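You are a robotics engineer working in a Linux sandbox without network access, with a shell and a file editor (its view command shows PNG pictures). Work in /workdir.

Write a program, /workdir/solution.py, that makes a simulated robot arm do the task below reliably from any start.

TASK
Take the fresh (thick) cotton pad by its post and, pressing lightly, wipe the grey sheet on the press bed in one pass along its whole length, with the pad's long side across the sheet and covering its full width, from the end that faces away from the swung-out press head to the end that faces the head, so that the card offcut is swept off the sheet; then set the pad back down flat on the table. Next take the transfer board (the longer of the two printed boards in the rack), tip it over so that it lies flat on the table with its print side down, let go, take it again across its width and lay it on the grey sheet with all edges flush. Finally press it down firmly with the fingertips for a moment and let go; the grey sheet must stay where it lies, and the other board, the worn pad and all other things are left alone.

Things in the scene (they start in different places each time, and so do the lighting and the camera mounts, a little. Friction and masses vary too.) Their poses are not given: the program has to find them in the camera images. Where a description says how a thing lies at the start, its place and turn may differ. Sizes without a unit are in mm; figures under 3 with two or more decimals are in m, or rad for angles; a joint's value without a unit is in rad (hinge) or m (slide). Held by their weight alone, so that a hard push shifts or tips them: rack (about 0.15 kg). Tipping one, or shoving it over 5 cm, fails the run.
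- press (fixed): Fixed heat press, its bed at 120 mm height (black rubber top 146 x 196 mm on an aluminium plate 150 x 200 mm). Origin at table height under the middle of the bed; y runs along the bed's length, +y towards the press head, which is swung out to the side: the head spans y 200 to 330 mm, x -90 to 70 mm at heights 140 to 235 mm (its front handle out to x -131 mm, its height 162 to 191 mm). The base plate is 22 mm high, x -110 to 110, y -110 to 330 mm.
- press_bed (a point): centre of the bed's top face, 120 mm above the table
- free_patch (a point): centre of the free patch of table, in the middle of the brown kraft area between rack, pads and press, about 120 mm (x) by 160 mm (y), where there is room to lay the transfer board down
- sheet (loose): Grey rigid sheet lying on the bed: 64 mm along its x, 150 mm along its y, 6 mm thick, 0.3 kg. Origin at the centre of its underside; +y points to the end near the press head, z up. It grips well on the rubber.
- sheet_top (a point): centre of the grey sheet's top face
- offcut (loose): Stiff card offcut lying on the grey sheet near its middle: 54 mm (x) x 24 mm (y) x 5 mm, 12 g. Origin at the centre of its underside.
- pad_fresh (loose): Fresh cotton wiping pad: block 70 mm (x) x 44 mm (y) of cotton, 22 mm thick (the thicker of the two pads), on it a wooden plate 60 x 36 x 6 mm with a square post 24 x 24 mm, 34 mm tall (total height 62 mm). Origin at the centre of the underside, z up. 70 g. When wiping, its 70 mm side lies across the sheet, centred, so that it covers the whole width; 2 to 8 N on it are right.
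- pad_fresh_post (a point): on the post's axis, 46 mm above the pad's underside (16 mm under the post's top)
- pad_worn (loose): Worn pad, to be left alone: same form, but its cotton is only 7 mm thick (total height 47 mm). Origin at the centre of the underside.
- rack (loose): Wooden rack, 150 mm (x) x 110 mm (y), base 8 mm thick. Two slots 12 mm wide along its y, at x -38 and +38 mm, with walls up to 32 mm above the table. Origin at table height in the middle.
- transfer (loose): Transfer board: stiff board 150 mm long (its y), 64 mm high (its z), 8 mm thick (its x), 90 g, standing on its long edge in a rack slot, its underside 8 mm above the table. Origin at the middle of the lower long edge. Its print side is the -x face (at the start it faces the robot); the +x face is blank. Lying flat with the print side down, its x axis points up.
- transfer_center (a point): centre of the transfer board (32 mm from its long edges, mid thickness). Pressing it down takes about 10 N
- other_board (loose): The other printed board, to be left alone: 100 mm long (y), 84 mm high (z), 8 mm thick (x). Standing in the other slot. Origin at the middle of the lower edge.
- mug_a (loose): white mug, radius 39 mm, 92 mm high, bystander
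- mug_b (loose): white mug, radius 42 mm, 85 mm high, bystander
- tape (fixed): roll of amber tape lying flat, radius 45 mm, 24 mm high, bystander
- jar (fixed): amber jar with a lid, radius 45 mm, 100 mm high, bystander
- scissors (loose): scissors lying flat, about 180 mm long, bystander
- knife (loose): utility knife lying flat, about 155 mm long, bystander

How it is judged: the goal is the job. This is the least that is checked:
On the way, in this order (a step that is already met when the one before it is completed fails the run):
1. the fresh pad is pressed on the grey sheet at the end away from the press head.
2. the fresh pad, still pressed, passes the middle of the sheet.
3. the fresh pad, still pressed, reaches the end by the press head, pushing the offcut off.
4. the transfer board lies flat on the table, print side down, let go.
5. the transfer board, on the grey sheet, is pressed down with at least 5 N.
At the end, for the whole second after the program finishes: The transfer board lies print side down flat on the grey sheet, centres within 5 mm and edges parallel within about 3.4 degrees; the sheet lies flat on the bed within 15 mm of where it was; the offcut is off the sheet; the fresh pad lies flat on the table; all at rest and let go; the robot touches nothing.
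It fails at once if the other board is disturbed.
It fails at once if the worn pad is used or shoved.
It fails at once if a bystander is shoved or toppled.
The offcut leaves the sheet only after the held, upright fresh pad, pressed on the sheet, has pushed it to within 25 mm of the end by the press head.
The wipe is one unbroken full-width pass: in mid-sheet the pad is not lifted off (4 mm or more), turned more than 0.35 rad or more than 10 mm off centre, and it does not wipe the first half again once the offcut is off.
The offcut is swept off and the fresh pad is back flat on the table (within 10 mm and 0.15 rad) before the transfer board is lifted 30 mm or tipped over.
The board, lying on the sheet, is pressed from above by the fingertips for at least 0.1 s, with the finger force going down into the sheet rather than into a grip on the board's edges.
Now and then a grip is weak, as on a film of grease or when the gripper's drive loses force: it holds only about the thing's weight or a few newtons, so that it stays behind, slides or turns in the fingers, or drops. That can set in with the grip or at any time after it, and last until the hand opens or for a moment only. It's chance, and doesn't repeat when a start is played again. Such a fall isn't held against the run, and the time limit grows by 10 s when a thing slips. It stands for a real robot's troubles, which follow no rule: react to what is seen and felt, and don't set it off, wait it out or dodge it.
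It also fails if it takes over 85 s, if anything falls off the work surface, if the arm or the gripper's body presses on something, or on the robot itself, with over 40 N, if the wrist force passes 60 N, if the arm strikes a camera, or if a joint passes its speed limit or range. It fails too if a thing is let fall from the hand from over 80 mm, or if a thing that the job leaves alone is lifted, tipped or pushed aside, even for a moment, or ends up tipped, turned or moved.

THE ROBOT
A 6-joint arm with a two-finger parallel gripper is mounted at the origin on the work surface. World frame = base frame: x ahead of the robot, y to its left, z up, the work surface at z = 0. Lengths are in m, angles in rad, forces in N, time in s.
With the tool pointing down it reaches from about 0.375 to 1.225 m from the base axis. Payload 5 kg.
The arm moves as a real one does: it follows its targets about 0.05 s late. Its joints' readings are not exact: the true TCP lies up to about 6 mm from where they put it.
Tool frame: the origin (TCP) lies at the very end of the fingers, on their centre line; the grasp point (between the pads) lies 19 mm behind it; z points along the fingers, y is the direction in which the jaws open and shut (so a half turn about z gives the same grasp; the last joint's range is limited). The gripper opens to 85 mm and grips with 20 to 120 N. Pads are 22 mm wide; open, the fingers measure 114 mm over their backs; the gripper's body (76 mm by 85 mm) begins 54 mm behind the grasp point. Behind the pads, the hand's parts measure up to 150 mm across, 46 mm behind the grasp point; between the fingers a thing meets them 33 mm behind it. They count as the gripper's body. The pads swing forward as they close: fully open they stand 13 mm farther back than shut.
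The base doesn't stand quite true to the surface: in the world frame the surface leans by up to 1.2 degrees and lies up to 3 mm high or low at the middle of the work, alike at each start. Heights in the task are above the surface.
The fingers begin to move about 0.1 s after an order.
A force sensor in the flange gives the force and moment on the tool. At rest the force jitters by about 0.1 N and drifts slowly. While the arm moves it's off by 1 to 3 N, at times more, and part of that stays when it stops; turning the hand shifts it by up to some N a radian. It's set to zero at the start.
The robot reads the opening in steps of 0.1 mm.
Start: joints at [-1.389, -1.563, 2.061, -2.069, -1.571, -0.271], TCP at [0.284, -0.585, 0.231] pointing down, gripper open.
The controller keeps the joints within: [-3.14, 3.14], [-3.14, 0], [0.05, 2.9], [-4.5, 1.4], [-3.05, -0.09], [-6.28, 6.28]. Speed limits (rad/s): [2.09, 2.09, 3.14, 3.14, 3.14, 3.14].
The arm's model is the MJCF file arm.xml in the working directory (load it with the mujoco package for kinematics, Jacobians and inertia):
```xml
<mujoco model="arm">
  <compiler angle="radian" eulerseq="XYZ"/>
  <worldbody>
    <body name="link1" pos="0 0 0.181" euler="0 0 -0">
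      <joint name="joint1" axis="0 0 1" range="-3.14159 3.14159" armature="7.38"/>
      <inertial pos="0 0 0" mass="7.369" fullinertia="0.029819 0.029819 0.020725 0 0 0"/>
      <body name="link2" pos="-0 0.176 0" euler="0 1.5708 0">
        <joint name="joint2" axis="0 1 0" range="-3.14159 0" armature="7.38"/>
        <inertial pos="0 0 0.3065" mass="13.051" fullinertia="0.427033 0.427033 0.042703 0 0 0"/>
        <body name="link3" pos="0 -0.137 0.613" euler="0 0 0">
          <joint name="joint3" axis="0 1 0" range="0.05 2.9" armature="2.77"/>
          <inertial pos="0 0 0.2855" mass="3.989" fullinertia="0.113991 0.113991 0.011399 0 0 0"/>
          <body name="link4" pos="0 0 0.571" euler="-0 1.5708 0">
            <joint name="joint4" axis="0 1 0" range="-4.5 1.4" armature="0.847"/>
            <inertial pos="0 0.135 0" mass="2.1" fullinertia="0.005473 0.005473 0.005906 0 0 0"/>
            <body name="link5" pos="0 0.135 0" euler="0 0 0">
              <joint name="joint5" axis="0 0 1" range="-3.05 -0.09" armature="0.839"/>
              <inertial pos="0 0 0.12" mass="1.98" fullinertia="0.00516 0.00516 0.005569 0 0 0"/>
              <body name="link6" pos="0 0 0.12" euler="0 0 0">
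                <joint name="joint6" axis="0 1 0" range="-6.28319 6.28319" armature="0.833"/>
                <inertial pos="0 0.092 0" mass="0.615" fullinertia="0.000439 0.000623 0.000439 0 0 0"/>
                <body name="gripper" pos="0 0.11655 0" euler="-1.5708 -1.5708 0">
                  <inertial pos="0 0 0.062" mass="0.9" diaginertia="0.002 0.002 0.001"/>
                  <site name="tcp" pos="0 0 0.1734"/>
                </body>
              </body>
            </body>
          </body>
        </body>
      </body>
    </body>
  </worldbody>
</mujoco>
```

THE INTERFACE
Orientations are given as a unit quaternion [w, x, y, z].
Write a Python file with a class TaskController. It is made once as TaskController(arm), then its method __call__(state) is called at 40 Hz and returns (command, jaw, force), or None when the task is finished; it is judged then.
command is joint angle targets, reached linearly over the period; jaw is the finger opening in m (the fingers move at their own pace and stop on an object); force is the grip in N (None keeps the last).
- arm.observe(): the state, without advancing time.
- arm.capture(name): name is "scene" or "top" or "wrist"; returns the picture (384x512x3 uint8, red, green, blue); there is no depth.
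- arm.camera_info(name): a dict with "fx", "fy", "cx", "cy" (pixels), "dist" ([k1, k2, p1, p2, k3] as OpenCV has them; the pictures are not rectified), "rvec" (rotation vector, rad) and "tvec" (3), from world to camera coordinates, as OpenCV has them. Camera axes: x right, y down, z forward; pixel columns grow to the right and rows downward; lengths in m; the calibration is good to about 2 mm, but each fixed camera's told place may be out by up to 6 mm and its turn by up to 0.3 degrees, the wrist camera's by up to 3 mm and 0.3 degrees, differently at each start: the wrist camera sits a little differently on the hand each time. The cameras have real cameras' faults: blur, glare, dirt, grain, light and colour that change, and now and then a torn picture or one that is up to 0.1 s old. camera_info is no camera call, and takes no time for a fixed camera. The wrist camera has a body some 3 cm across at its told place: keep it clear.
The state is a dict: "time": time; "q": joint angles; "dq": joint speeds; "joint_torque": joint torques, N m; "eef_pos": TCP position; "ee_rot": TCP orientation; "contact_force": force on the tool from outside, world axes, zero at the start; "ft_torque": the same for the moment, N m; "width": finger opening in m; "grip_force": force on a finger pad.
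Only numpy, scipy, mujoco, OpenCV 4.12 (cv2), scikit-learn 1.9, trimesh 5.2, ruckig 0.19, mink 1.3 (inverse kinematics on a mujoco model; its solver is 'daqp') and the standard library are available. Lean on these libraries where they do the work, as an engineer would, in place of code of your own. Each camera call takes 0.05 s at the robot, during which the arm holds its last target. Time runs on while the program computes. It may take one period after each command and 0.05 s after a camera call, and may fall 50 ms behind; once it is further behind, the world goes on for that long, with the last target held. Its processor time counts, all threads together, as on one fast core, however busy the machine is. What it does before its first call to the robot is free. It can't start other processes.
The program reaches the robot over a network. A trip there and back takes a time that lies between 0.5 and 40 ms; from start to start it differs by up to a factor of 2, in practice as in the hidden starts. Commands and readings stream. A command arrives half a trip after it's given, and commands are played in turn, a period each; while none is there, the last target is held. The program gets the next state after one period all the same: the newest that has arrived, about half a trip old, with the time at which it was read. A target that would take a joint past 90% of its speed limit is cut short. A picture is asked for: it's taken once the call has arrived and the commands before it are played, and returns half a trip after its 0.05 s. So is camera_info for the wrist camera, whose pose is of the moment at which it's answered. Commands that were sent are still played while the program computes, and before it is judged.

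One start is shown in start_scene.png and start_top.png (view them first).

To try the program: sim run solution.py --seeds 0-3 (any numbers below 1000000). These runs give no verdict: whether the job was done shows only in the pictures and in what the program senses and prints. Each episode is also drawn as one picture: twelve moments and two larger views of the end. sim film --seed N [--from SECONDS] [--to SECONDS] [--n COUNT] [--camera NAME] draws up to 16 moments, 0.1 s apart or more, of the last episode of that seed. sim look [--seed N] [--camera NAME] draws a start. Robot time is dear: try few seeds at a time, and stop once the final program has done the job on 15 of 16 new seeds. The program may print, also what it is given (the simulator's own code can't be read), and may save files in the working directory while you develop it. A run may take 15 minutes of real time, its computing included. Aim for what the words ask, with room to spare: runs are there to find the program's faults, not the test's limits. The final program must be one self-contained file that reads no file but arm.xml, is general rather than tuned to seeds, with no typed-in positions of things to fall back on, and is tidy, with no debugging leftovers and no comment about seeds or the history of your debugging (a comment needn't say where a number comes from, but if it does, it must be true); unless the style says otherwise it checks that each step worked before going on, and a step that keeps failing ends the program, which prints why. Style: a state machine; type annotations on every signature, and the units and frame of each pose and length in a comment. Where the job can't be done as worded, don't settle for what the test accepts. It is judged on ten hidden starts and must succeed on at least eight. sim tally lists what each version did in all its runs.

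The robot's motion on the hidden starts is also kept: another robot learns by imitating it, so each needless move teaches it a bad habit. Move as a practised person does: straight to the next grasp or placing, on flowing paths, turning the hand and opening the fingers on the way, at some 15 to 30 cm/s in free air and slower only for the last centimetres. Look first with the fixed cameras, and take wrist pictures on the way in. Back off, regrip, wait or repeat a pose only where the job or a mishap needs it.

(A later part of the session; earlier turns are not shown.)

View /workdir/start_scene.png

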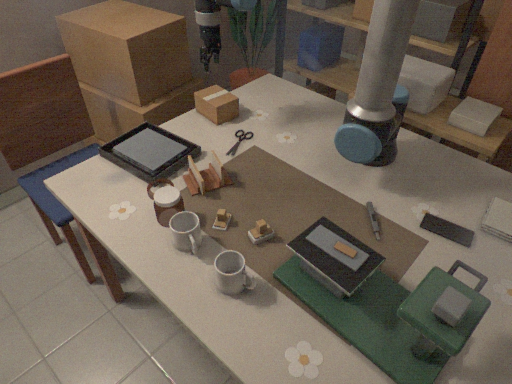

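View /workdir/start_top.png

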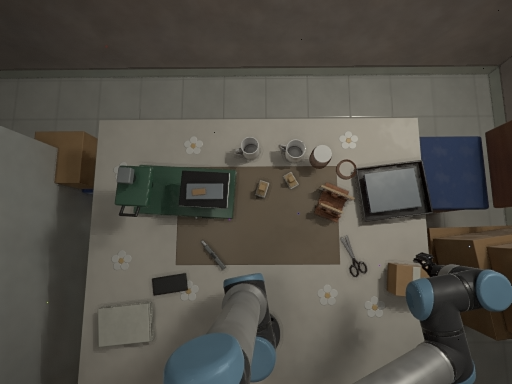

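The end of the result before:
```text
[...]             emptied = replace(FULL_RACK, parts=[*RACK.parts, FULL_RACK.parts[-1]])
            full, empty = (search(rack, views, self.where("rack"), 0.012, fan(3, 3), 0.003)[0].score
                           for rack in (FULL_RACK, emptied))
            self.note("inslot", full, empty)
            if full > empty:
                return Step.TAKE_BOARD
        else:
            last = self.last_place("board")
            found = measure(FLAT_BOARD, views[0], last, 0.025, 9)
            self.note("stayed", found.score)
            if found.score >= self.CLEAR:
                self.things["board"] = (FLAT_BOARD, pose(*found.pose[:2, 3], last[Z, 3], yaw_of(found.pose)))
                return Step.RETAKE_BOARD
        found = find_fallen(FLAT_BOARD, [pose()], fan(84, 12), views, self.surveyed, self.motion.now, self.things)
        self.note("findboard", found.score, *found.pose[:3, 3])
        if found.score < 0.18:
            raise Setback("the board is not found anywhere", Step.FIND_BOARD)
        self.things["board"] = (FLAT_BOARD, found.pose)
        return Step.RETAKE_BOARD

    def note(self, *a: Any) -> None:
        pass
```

```bash
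cd /workdir && cp solution.py dev/master.py && sed -n 1,520p solution.py
```

```bash
cd /workdir && sed -n 521,1000p solution.py
```

```bash
cd /workdir && sed -n 1001,1500p solution.py
```

```text
"""Wipe the sheet on the press, tip the transfer board over and lay it on the sheet.

Units are m, rad, N and s; only the solid models are typed in mm.
Frames:
  table  origin on the work surface under the robot, x ahead, y left, z normal to the surface.
         Every pose, point and height is in this frame unless its comment says otherwise.
  tool   origin at the TCP, z along the fingers, y along the jaws' travel, camera on the +x side.
A "pose" is a 4x4 matrix. A "stance" is the hand's [x, y, z, yaw, pitch, roll] in the table
frame; with all three angles zero the fingers point down and tool x is table x.
"""
from __future__ import annotations

from collections import Counter, deque
from collections.abc import Callable, Generator, Iterable, Sequence
from dataclasses import dataclass, replace
from enum import Enum
from itertools import product
from typing import Any

import cv2
import mink
import mujoco
import numpy as np
import ruckig
from scipy.spatial.transform import Rotation

cv2.setNumThreads(1)

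Array = np.ndarray
Colour = tuple[int, int, int]
Ticks = Generator[None, None, Any]  # yields once per control period

PERIOD = 0.025  # s
X, Y, Z, YAW, PITCH, ROLL = range(6)

# Calibration of the robot's mount: the surface is z = a x + b y + c (m) in the world frame.
SURFACE_PLANE = (0.0105, 0.0127, -0.0059)
WORK_CENTRE = (0.6, 0.0)  # m, table frame: middle of the region searched for things
WORK_REACH = (0.3, 0.42)  # m, its half extent in x and y

TRAVEL_SPEED, LIFT_SPEED, WIPE_SPEED = 0.27, 0.2, 0.075  # m/s
SIDE_MARGIN, TOP_MARGIN = 0.015, 0.012  # m kept beside and above things in passing
GRIP_FORCE = 21.0  # N; light, so that a thing set down too early slides instead of jamming
WIPE_FORCE, PRESS_FORCE = 5.0, 11.0  # N
FULL_OPENING, WIDE_OPENING, NARROW_OPENING = 0.085, 0.078, 0.042  # m

# Sizes of the things, m.
BASE_TOP, BED_TOP, SHEET_TOP = 0.022, 0.120, 0.126  # above the table
BOARD_WIDTH, BOARD_THICKNESS = 0.064, 0.008
POST_WIDTH, PAD_DEPTH, COTTON_WEAR = 0.024, 0.044, 0.015
SLOT_OFFSET, SLOT_FLOOR = 0.038, 0.008  # rack frame: x of a slot, z of its floor

PAD_HOLD = 0.032  # m, TCP above the held pad's underside
EDGE_HOLD = 0.046  # m, TCP above the lower edge of the board held upright
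DOUBT = 0.0018  # m short of an expected contact at which the hand starts to creep
FLAT_HOLD = 0.0015  # m, fingertips above the underside of the board held flat


# ---------------------------------------------------------------- geometry

def pose(x: float = 0.0, y: float = 0.0, z: float = 0.0, yaw: float = 0.0) -> Array:
    """Pose from a translation (m) and a turn about z (rad)."""
    c, s = np.cos(yaw), np.sin(yaw)
    return np.array([[c, -s, 0, x], [s, c, 0, y], [0, 0, 1, z], [0, 0, 0, 1.0]])


def rigid(rotation: Rotation, translation: Sequence[float]) -> Array:
    """Pose from a rotation and a translation (m)."""
    matrix = np.eye(4)
    matrix[:3, :3], matrix[:3, 3] = rotation.as_matrix(), translation
    return matrix


def apply(frame: Array, points: Any) -> Array:
    """Points (..., 3; m) given in `frame`, expressed in that frame's parent."""
    return np.asarray(points) @ frame[:3, :3].T + frame[:3, 3]


def yaw_of(frame: Array) -> float:
    return float(np.arctan2(frame[1, 0], frame[0, 0]))


def nearest(angle: Any, reference: Any, period: float = 2 * np.pi) -> Any:
    """The equivalent of `angle` that lies closest to `reference` (rad)."""
    return reference + (angle - reference + period / 2) % period - period / 2


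def fan(half: float, step: float) -> Array:
    """Angles (rad) from -half to +half in steps of `step`, both given in degrees."""
    return np.radians(np.arange(-half, half + step / 2, step))


def stance(x: float, y: float, z: float, yaw: float, roll: float = 0.0) -> Array:
    return np.array([x, y, z, yaw, 0.0, roll])


def attitude(stances: Array) -> Rotation:
    """Tool orientation of one or many stances."""
    return Rotation.from_euler("ZYX", stances[..., YAW:] + [0, 0, np.pi])


def tool_pose(hand: Array) -> Array:
    return rigid(attitude(hand), hand[:3])


def stance_of(tool: Array, near_yaw: float) -> Array:
    """Stance of a tool pose, with its yaw unwrapped towards `near_yaw`."""
    yaw, pitch, roll = Rotation.from_matrix(tool[:3, :3] * [1, -1, -1]).as_euler("ZYX")
    return np.array([*tool[:3, 3], nearest(yaw, near_yaw), pitch, roll])


def surface_frame() -> Array:
    """Pose of the table frame in the world frame."""
    a, b, c = SURFACE_PLANE
    return rigid(Rotation.from_rotvec([b, -a, 0.0]), [0.0, 0.0, c])


WORLD_FROM_TABLE = surface_frame()
TABLE_FROM_WORLD = np.linalg.inv(WORLD_FROM_TABLE)


# ---------------------------------------------------------------- solid models

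class Prism:
    """Upright convex prism in its model's frame. Arguments in mm, attributes in m."""

    def __init__(self, outline: Array, z0: float, z1: float, top: Colour, side: Colour | None) -> None:
        n = len(outline)
        ring = np.arange(n)
        self.corners = np.vstack([np.c_[outline, [z0] * n], np.c_[outline, [z1] * n]]) / 1000
        self.faces = [ring, ring + n] + [np.array([i, (i + 1) % n, n + (i + 1) % n, n + i]) for i in ring]
        sides = (np.roll(outline, -1, axis=0) - outline) / 1000
        lengths = np.linalg.norm(sides, axis=1)
        along = np.c_[sides / lengths[:, None], np.zeros(n)]
        self.normals = np.vstack([[0, 0, -1], [0, 0, 1], np.cross(along, [0, 0, 1])])
        self.offsets = np.array([m @ self.corners[f[0]] for m, f in zip(self.normals, self.faces)])
        self.colours = np.array([top, top] + [side or top] * n, float)
        self.centre = self.corners.mean(axis=0)
        self._sides = list(zip(self.corners[n:], along, lengths))

    def rim(self, spacing: float, inset: float = 0.0) -> Array:
        """Rows [point, direction] along the top face's edges, `inset` (m) short of the corners."""
        return np.array([[*(start + s * along), *along] for start, along, length in self._sides
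                         for s in np.linspace(inset, length - inset, int(length / spacing) + 2)])

    def hides(self, eye: Array, points: Array) -> Array:
        """Which points (n, 3) the prism hides from `eye`; both in the model's frame."""
        rate = (points - eye) @ self.normals.T + 1e-12
        crossing = (self.offsets - self.normals @ eye) / rate
        enter = np.where(rate < 0, crossing, 0.0).max(axis=1)
        leave = np.where(rate > 0, crossing, 0.995).min(axis=1)
        return enter < np.minimum(leave, 0.995)


def box(dx: float, dy: float, z0: float, z1: float, top: Colour = (0, 0, 0),
        side: Colour | None = None, x: float = 0.0, y: float = 0.0) -> Prism:
    """Box of footprint dx by dy about (x, y); mm, model frame."""
    square = np.array([[-1, -1], [1, -1], [1, 1], [-1, 1]])
    return Prism(square * [dx / 2, dy / 2] + [x, y], z0, z1, top, side)


SPOKES = np.c_[np.cos(np.arange(13) * np.pi / 6), np.sin(np.arange(13) * np.pi / 6)]


def drum(radius: float, z0: float, z1: float, top: Colour, side: Colour | None = None) -> Prism:
    """Cylinder about the z axis; mm, model frame."""
    return Prism(radius * SPOKES[:-1], z0, z1, top, side)


def tube(radius: float, wall: float, z0: float, z1: float, top: Colour, side: Colour) -> list[Prism]:
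    """Hollow cylinder about the z axis; mm, model frame."""
    return [Prism(np.array([(radius - wall) * a, radius * a, radius * b, (radius - wall) * b]), z0, z1, top, side)
            for a, b in zip(SPOKES, SPOKES[1:])]


@dataclass(frozen=True)
class Model:
    """A thing's shape and rough colours. Its frame has the origin under its middle, z up."""
    parts: Sequence[Prism]
    ground: Colour  # what usually surrounds it
    level: float  # m, model frame: height at which pictures are rectified to look for it
    traced: int = 0  # index of the part whose top outline is measured
    cue: tuple[float, float, float] = (0.4, 0.35, 0.25)  # mix of red, green, blue that rises into it
    skirt: float = 0.003  # m below the top at which that outline appears where a side is in sight


KRAFT, CLOTH, WOOD, COTTON = (115, 98, 80), (185, 178, 165), (190, 145, 98), (180, 175, 168)
GREEN, RUBBER, GREY, BROWN = (58, 98, 72), (45, 43, 43), (125, 130, 135), (130, 85, 58)
CARD, CARD_EDGE, WHITE, AMBER = (195, 185, 165), (200, 160, 115), (215, 212, 205), (115, 80, 65)

PAD = Model([box(70, 44, 0, 22, COTTON), box(60, 36, 22, 28, WOOD), box(24, 24, 28, 62, WOOD)],
            KRAFT, 0.030, traced=1, cue=(1.15, -0.05, -1.25), skirt=0.0015)
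BLEACHED_PAD = Model([box(70, 44, 0, 22, WHITE, (255, 255, 255)), box(24, 24, 28, 62, WHITE, (255, 230, 180))],
                     (175, 165, 145), 0.022, cue=(0.0, 0.0, 1.0), skirt=0.019)  # in an overexposed picture
SHEET = Model([box(64, 150, 0, 6, GREY)], RUBBER, 0.006)
PRESS = Model([box(220, 440, 0, 22, GREEN, y=110), box(150, 200, 110, 120, RUBBER),
               box(64, 150, 120, 126, GREY), box(160, 130, 200, 235, GREEN, x=-10, y=265)],
              (150, 138, 122), 0.120)
BED = replace(PRESS, parts=PRESS.parts[1:2])
UPRIGHT_BOARD = Model([box(8, 150, 0, 64, CARD_EDGE, CARD)], BROWN, 0.064)
OTHER_BOARD = Model([box(8, 100, 0, 84, CARD_EDGE, CARD)], BROWN, 0.084)
FLAT_BOARD = Model([box(64, 150, 0, 8, CARD, CARD_EDGE)], KRAFT, 0.008)
RACK = Model([box(150, 110, 0, 8, BROWN)] + [box(7, 110, 8, 32, BROWN, x=x) for x in (-47.5, -28.5, 28.5, 47.5)],
             KRAFT, 0.020)
FULL_RACK = Model([*RACK.parts, box(8, 150, 8, 72, CARD_EDGE, CARD, x=-38),
                   box(8, 100, 8, 92, CARD_EDGE, CARD, x=38)], KRAFT, 0.050)
MUG = Model([drum(38, 0, 6, (105, 102, 98)), *tube(41, 5, 6, 90, WHITE, (205, 202, 195))], CLOTH, 0.070)
JAR = Model([drum(45, 0, 85, AMBER), drum(38, 85, 100, WHITE)], CLOTH, 0.090)

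Placed = tuple[Model, Array]  # a model and its pose


def resting(model: Model, rotation: Rotation) -> Array:
    """Pose of the model so turned, over the origin, with its lowest corner at z = 0."""
    corners = rotation.apply(np.vstack([part.corners for part in model.parts]))
    return rigid(rotation, [0, 0, -corners[:, Z].min()])


# A toppled pad lies on an end or a side of its cotton, its post level or leaning on the table.
TOPPLED_PAD = replace(PAD, level=0.0)
TOPPLED_POSES = [resting(PAD, Rotation.from_euler(axis, degrees, degrees=True))
                 for axis, degrees in (("y", 120), ("y", 90), ("x", 104), ("x", 90))]


def finger_setback(opening: float) -> float:
    """How far (m) the fingertips stand behind the TCP at a given opening (m)."""
    return 0.0572 - float(np.sqrt(0.0575 ** 2 - (opening / 2 - 0.0057) ** 2))


def gripper_parts(opening: float) -> list[Prism]:
    """Boxes around the fingers, their linkages and the gripper's front; tool frame."""
    half, back = 500 * opening, 1000 * finger_setback(opening)
    parts = [box(30, 124 + half / 3, -112, -75)]
    for side in (-1, 1):
        parts += [box(22, 14, -50 - back, -back, y=side * (half + 7)),
                  box(34, 16, -90, -48 - back, y=side * (half + 6)),
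                  box(24, 32, -90, -43 - back, y=side * (half + 16))]
    return parts


GRIPPER_BODY = [box(76, 86, -173, -73), box(100, 100, -290, -173)]  # tool frame
CAMERA_BODY = box(34, 34, -160, -126, x=78, y=-24)  # tool frame


def hull_points(parts: Iterable[Prism]) -> Array:
    """Points (m, the parts' frame) around the top and bottom of each part."""
    rings = []
    for part in parts:
        top = part.rim(0.022)[:, :3]
        rings += [top, np.c_[top[:, :2], np.full(len(top), part.corners[0, Z])]]
    return np.vstack(rings)


# ---------------------------------------------------------------- vision

COLOUR_MIX = np.array([[1 / 3, 1 / 3, 1 / 3], [1.2, 0, -1.2], [-1, 2, -1]], np.float32)


def tones(image: Array, floor: float) -> Array:
    """Log red, green and blue, damped below `floor` times the mean and stretched near white."""
    levels = np.arange(256)
    curve = np.log(levels + floor * image.mean() + 1) - 0.3 * np.log(280 - levels)
    return cv2.LUT(image, curve.astype(np.float32))


def log_colour(image: Array) -> Array:
    """Brightness, warmth and greenness, which a change of light only shifts."""
    return cv2.transform(tones(image, 0.15), COLOUR_MIX)


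def detail(image: Array, valid: Array | None = None) -> Array:
    """Band-passed log colour with its contrast evened out; zero where not valid."""
    colour = cv2.GaussianBlur(log_colour(image), (0, 0), 0.7)
    if valid is None:
        band = colour - cv2.GaussianBlur(colour, (0, 0), 3)
    else:
        cover = cv2.GaussianBlur(valid, (0, 0), 3)[..., None] + 1e-3
        band = (colour - cv2.GaussianBlur(colour * valid[..., None], (0, 0), 3) / cover) * valid[..., None]
    energy = cv2.GaussianBlur(cv2.transform(band * band, np.ones((1, 3), np.float32)), (0, 0), 3)
    return band / np.sqrt(energy + 0.06 ** 2)[..., None]


def extrinsics(info: dict[str, Any]) -> Array:
    """Pose of the table frame in a camera's frame."""
    return rigid(Rotation.from_rotvec(info["rvec"]), info["tvec"]) @ WORLD_FROM_TABLE


class View:
    """A picture and the camera that took it."""

    def __init__(self, image: Array, lens: dict[str, Any], camera_from_table: Array) -> None:
        self.image, self.lens, self.camera_from_table = image, lens, camera_from_table
        self.eye = np.linalg.inv(camera_from_table)[:3, 3]  # m, table frame
        self.valid = np.ones(image.shape[:2], np.float32)

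    def project(self, points: Array) -> Array:
        """Pixels (..., 2) of table-frame points (..., 3). Faster than cv2.projectPoints on grids."""
        local = apply(self.camera_from_table, points)
        depth = np.maximum(local[..., Z], 1e-3)
        x, y = np.clip(local[..., X] / depth, -1.1, 1.1), np.clip(local[..., Y] / depth, -1.1, 1.1)
        k1, k2, p1, p2, k3 = self.lens["dist"]
        r2 = x * x + y * y
        radial = 1 + r2 * (k1 + r2 * (k2 + r2 * k3))
        u = x * radial + 2 * p1 * x * y + p2 * (r2 + 2 * x * x)
        v = y * radial + 2 * p2 * x * y + p1 * (r2 + 2 * y * y)
        return np.stack([self.lens["fx"] * u + self.lens["cx"], self.lens["fy"] * v + self.lens["cy"]], axis=-1)

    def without(self, parts: Iterable[Prism], frame: Array) -> View:
        """The same view, with the pixels covered by `parts` (at pose `frame`) not valid."""
        view = View(self.image, self.lens, self.camera_from_table)
        view.valid = self.valid.copy()
        for part in parts:
            outline = cv2.convexHull(self.project(apply(frame, part.corners)).round().astype(np.int32))
            cv2.fillConvexPoly(view.valid, outline, 0.0)
            cv2.polylines(view.valid, [outline], True, 0.0, 9)
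        return view

    def rectify(self, frame: Array, half: Sequence[int], cell: float) -> tuple[Array, Array]:
        """Picture and validity on a grid [x, y] of +-half cells (m) in the xy plane of `frame`."""
        grid = np.mgrid[-half[0]:half[0] + 1, -half[1]:half[1] + 1, 0:1][..., 0].transpose(1, 2, 0)
        pixels = self.project(apply(frame, grid * cell)).astype(np.float32)
        stride = float(np.linalg.norm(pixels[half[0] + 1, half[1]] - pixels[half[0], half[1]]))
        image = cv2.GaussianBlur(self.image, (0, 0), min(0.45 * stride, 3)) if stride > 1.2 else self.image
        return (cv2.remap(image, pixels, None, cv2.INTER_LINEAR, borderMode=cv2.BORDER_REPLICATE),
                cv2.remap(self.valid, pixels, None, cv2.INTER_NEAREST))


def render(model: Model, frame: Array, eye: Array, level: float, half: int, cell: float) -> Array:
    """How the model at pose `frame` looks from `eye`, once rectified at height `level`."""
    size = 2 * half + 1
    image = cv2.rectangle(np.empty((3 * size, 3 * size, 3), np.uint8), (0, 0), (3 * size,) * 2, model.ground, -1)
    local_eye = apply(np.linalg.inv(frame), eye)
    order = np.sign(local_eye[Z] - 0.025)  # far parts are painted first
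    for part in sorted(model.parts, key=lambda p: (order * p.corners[0, Z], -np.linalg.norm(p.centre - local_eye))):
        rays = apply(frame, part.corners) - eye
        flat = eye[:2] + rays[:, :2] * (level - eye[Z]) / rays[:, Z:] - frame[:2, 3]
        pixels = (16 * (3 * (flat[:, ::-1] / cell + half) + 1)).round().astype(np.int32)
        shades = part.colours * (0.72 + 0.28 * part.normals @ frame[Z, :3])[:, None]
        for k in np.flatnonzero(part.normals @ local_eye > part.offsets):
            cv2.fillConvexPoly(image, pixels[part.faces[k]], shades[k].tolist(), cv2.LINE_8, 4)
    return cv2.resize(image, (size, size), interpolation=cv2.INTER_AREA)


@dataclass
class Match:
    score: float  # about 1 for a perfect likeness, 0 for none
    pose: Array


def search(model: Model, views: Sequence[View], guess: Array, reach: Any, turns: Sequence[float],
           cell: float, count: int = 1) -> list[Match]:
    """Best places of the model within `reach` (m) of the pose `guess`, turned by one of `turns`.

    Rendered likenesses are slid over the views, rectified with `cell` m to the pixel.
    """
    level = guess[Z, 3] + model.level
    span = np.ceil(np.broadcast_to(reach, 2) / cell).astype(int)
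    corners = apply(guess, np.vstack([part.corners for part in model.parts]))
    frames = [pose(*guess[:3, 3], turn) @ pose(*-guess[:3, 3]) @ guess for turn in turns]
    slack = np.ones((2 * round(0.009 / cell) + 1,) * 2, np.uint8)  # the cameras disagree a little
    total = np.zeros((len(frames), *(2 * span + 1)), np.float32)
    for rank, view in enumerate(views):
        slant = np.linalg.norm(view.eye[:2] - guess[:2, 3]) * abs(corners[:, Z] - level)
        radii = np.linalg.norm(corners[:, :2] - guess[:2, 3], axis=1) * (view.eye[Z] - level)
        half = int(np.max((radii + slant) / (view.eye[Z] - corners[:, Z])) / cell) + 4
        seen = detail(*view.rectify(pose(*guess[:2, 3], level), span + half, cell))
        for scores, frame in zip(total, frames):
            likeness = detail(render(model, frame, view.eye, level, half, cell))
            fit = cv2.matchTemplate(seen, likeness, cv2.TM_CCORR) / (np.square(likeness).sum() * len(views))
            scores += cv2.dilate(fit, slack) if rank else fit
    matches, apart = [], int(0.055 / cell)
    for _ in range(count):
        k, i, j = np.unravel_index(total.argmax(), total.shape)
        matches.append(Match(float(total[k, i, j]), pose(*(np.array([i, j]) - span) * cell) @ frames[k]))
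        total[:, max(i - apart, 0):i + apart + 1, max(j - apart, 0):j + apart + 1] = -1
    return matches


def best(matches: Iterable[Match]) -> Match:
    return max(matches, key=lambda match: match.score)


def nudged(frame: Array, step: Array) -> Array:
    """A pose shifted by step[:3] (m) and turned about its origin by step[3:] (rad); table axes."""
    return rigid(Rotation.from_rotvec(step[3:]) * Rotation.from_matrix(frame[:3, :3]), frame[:3, 3] + step[:3])


def fit_edges(model: Model, view: View, guess: Array, rise: float, tilt: float) -> Match:
    """Refine a pose on the model's traced outline; the score is the share of it that is seen.

    `rise` (m) and `tilt` (rad) say how far its height and lean may be from the guess.
    """
    rim = model.parts[model.traced].rim(0.002, 0.002)
    local_eye = apply(np.linalg.inv(guess), view.eye)
    rim = rim[~np.any([part.hides(local_eye, rim[:, :3]) for part in model.parts], axis=0)]
    side_in_sight = np.cross(local_eye - rim[:, :3], rim[:, 3:])[:, Z] > 0
    rim[side_in_sight, Z] -= model.skirt
    shade = cv2.GaussianBlur(tones(view.image, 1.0) @ np.float32(model.cue), (0, 0), 0.8)
    prior = np.diag(np.array([0.01, 0.01, rise, tilt, tilt, 0.1]) ** -2.0)
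    total, frame, score = np.zeros(6), guess, 0.0
    for reach in (6.0, 4.0, 2.5, 2.0):  # pixels searched to either side of each edge
        points = apply(frame, rim[:, :3])
        pixels = view.project(points)
        along = view.project(apply(frame, rim[:, :3] + 1e-3 * rim[:, 3:])) - pixels
        across = along[:, ::-1] * [1, -1] / (np.linalg.norm(along, axis=1, keepdims=True) + 1e-9)
        offsets = np.arange(-reach - 1, reach + 1.1, 0.5)
        probes = (pixels[:, None] + offsets[:, None] * across[:, None]).astype(np.float32)
        usable = cv2.remap(view.valid, probes, None, cv2.INTER_NEAREST).min(axis=1) > 0
        if usable.sum() < 12:
            return Match(0.0, guess)
        samples = cv2.remap(shade, probes[usable], None, cv2.INTER_LINEAR)
        slope = samples[:, 2:] - samples[:, :-2]  # `across` points inwards
        rows, centres = np.arange(len(slope)), offsets[2:-2]
        peak = (slope[:, 1:-1] * np.exp(-0.5 * (centres / reach) ** 2)).argmax(axis=1)
        before, top, after = (slope[rows, peak + k] for k in range(3))
        miss = centres[peak] + 0.5 * np.clip((after - before) / (4 * top - 2 * (before + after) + 1e-6), -1, 1)
        strength = np.clip(top / 0.04, 0, 1) ** 2
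        arms = points - frame[:3, 3]
        moves = [np.eye(3)[k] if k < 3 else np.cross(np.eye(3)[k - 3], arms) for k in range(6)]
        jacobian = np.stack([((view.project(points + 1e-4 * move) - pixels) * across).sum(axis=1)[usable] / 1e-4
                             for move in moves], axis=1)
        step = np.zeros(6)
        for _ in range(6):
            weight = strength / (1 + ((miss - jacobian @ step) / (0.3 * reach)) ** 2)
            step = np.linalg.solve(jacobian.T * weight @ jacobian + prior, jacobian.T * weight @ miss - prior @ total)
        total += step
        frame = nudged(guess, total)
        score = float(np.mean((abs(miss - jacobian @ step) < 1.0) & (top > 0.012)))
    return Match(score, frame)


def measure(model: Model, view: View, guess: Array, reach: float, turn: float,
            rise: float = 0.004, tilt: float = 0.004) -> Match:
    """Pose from one wrist view, sought within `reach` (m) and `turn` (degrees) of `guess`."""
    found = search(model, [view], guess, reach, fan(turn, 3), 0.002)[0]
    return fit_edges(model, view, found.pose, rise, tilt)


def measure_thing(model: Model, view: View, guess: Array, reach: float, turn: float,
                  rise: float = 0.004, tilt: float = 0.004) -> Match:
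    """As `measure`, but a pad whose wood is washed out is measured by its cotton."""
    if model is not PAD:
        return measure(model, view, guess, reach, turn, rise, tilt)
    image, valid = view.rectify(guess @ pose(z=PAD.level), (12, 7), 0.002)
    washed_out = np.sum((image.min(axis=2) > 215) * valid) > 0.5 * valid.sum()
    found = Match(0.0, guess) if washed_out else measure(PAD, view, guess, reach, turn, rise, tilt)
    if found.score < 0.8:
        cotton = measure(BLEACHED_PAD, view, guess, reach, turn, 0.001, 0.004)
        if washed_out or cotton.score > 0.8:
            return cotton
    return found


def measure_lying(model: Model, view: View, guess: Array) -> Match:
    """Pose of a board that lies flat near the pose `guess` or, failing that, propped up on something."""
    flat = measure(model, view, guess, 0.025, 9, rise=0.01)
    if flat.score > 0.8 and abs(flat.pose[Z, 3] - guess[Z, 3]) < 0.007:
        return flat
    leans = Rotation.from_rotvec([[0, 0, 0], [0.2, 0, 0], [-0.2, 0, 0], [0, 0.35, 0], [0, -0.35, 0]])
    shifts = (0.0, -0.02) if guess[Z, 3] > 0.01 else (0.0, 0.015)
    propped = best(measure(model, view, pose(z=shift) @ guess @ resting(model, lean), 0.03, 12, rise=0.02, tilt=0.3)
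                   for lean, shift in product(leans, shifts))
    raised = propped.pose[Z, 3] - guess[Z, 3] > 0.005
    return propped if propped.score > flat.score + (0.0 if raised else 0.15) else flat


def patches(mask: Array) -> Array:
    """A 1 mm grid's mask without its specks and thin lines."""
    return cv2.morphologyEx(mask.astype(np.uint8), cv2.MORPH_OPEN, np.ones((9, 9), np.uint8))


def offcut_rear(view: View, sheet: Array) -> float | None:
    """Least y (m, sheet frame) of the orange offcut, or None if it is not seen on the sheet."""
    image, valid = view.rectify(sheet @ pose(z=0.009), (27, 68), 0.001)
    if valid.sum() < 1000:
        return None
    warmth = cv2.medianBlur(log_colour(image)[..., 1].copy(), 5)
    plain = np.percentile(warmth[valid > 0], 35)
    card = patches((warmth - plain > max(0.3, (np.percentile(warmth[valid > 0], 96) - plain) / 2)) & (valid > 0))
    count, labels = cv2.connectedComponents(card)
    card = max((labels == k for k in range(1, count)), key=lambda blob: (warmth - plain)[blob].sum(), default=card)
    return (np.flatnonzero(card.any(axis=0))[0] - 68) / 1000 if card.sum() > 350 else None


def shows_print(view: View, board: Array) -> bool:
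    """Whether the upper face of the board lying at pose `board` bears the red of the print."""
    image, valid = view.rectify(board @ pose(z=BOARD_THICKNESS), (27, 68), 0.001)
    redness = cv2.medianBlur(tones(image, 0.15) @ np.float32([1, -1, 0]), 5)
    return bool(patches((redness > np.median(redness) + 0.4) & (valid > 0)).sum() > 100)


def covers(thing: Placed, point: Array, margin: float) -> bool:
    """Whether a table-frame point lies over the thing's footprint, grown by `margin` (m)."""
    model, frame = thing
    local = apply(np.linalg.inv(frame), point)
    return any(np.all(part.normals[2:] @ local < part.offsets[2:] + margin) for part in model.parts)


def support_height(point: Array, things: dict[str, Placed]) -> float:
    """Height (m) of the table, the press's base, its bed or the sheet, whichever is at `point`."""
    levels = ((SHEET_TOP, things["sheet"]), (BED_TOP, (BED, things["press"][1])), (BASE_TOP, things["press"]))
    return next((height for height, thing in levels if covers(thing, point, 0.0)), 0.0)


def pad_candidates(views: Sequence[View], taken: Iterable[Placed]) -> list[Match]:
    """Pad-like things on the table and off the `taken` things, best first."""
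    rough = [match for ground in (KRAFT, CLOTH) for match in
             search(replace(PAD, ground=ground), views, pose(*WORK_CENTRE), WORK_REACH, fan(80, 20), 0.005, 4)]
    taken, pads = list(taken), []
    for match in sorted(rough, key=lambda m: -m.score):
        if not any(covers(thing, match.pose[:3, 3], 0.01) for thing in taken):
            pads.append(match)
            taken.append((PAD, match.pose))
    return pads


def find_fallen(model: Model, rests: Sequence[Array], turns: Array, views: Sequence[View],
                earlier: Sequence[View], near: Array, things: dict[str, Placed]) -> Match:
    """Best place of a thing in one of the poses `rests`, on the table or the press around the
    table-frame point `near`. What already looked like it in the `earlier` views counts less."""
```

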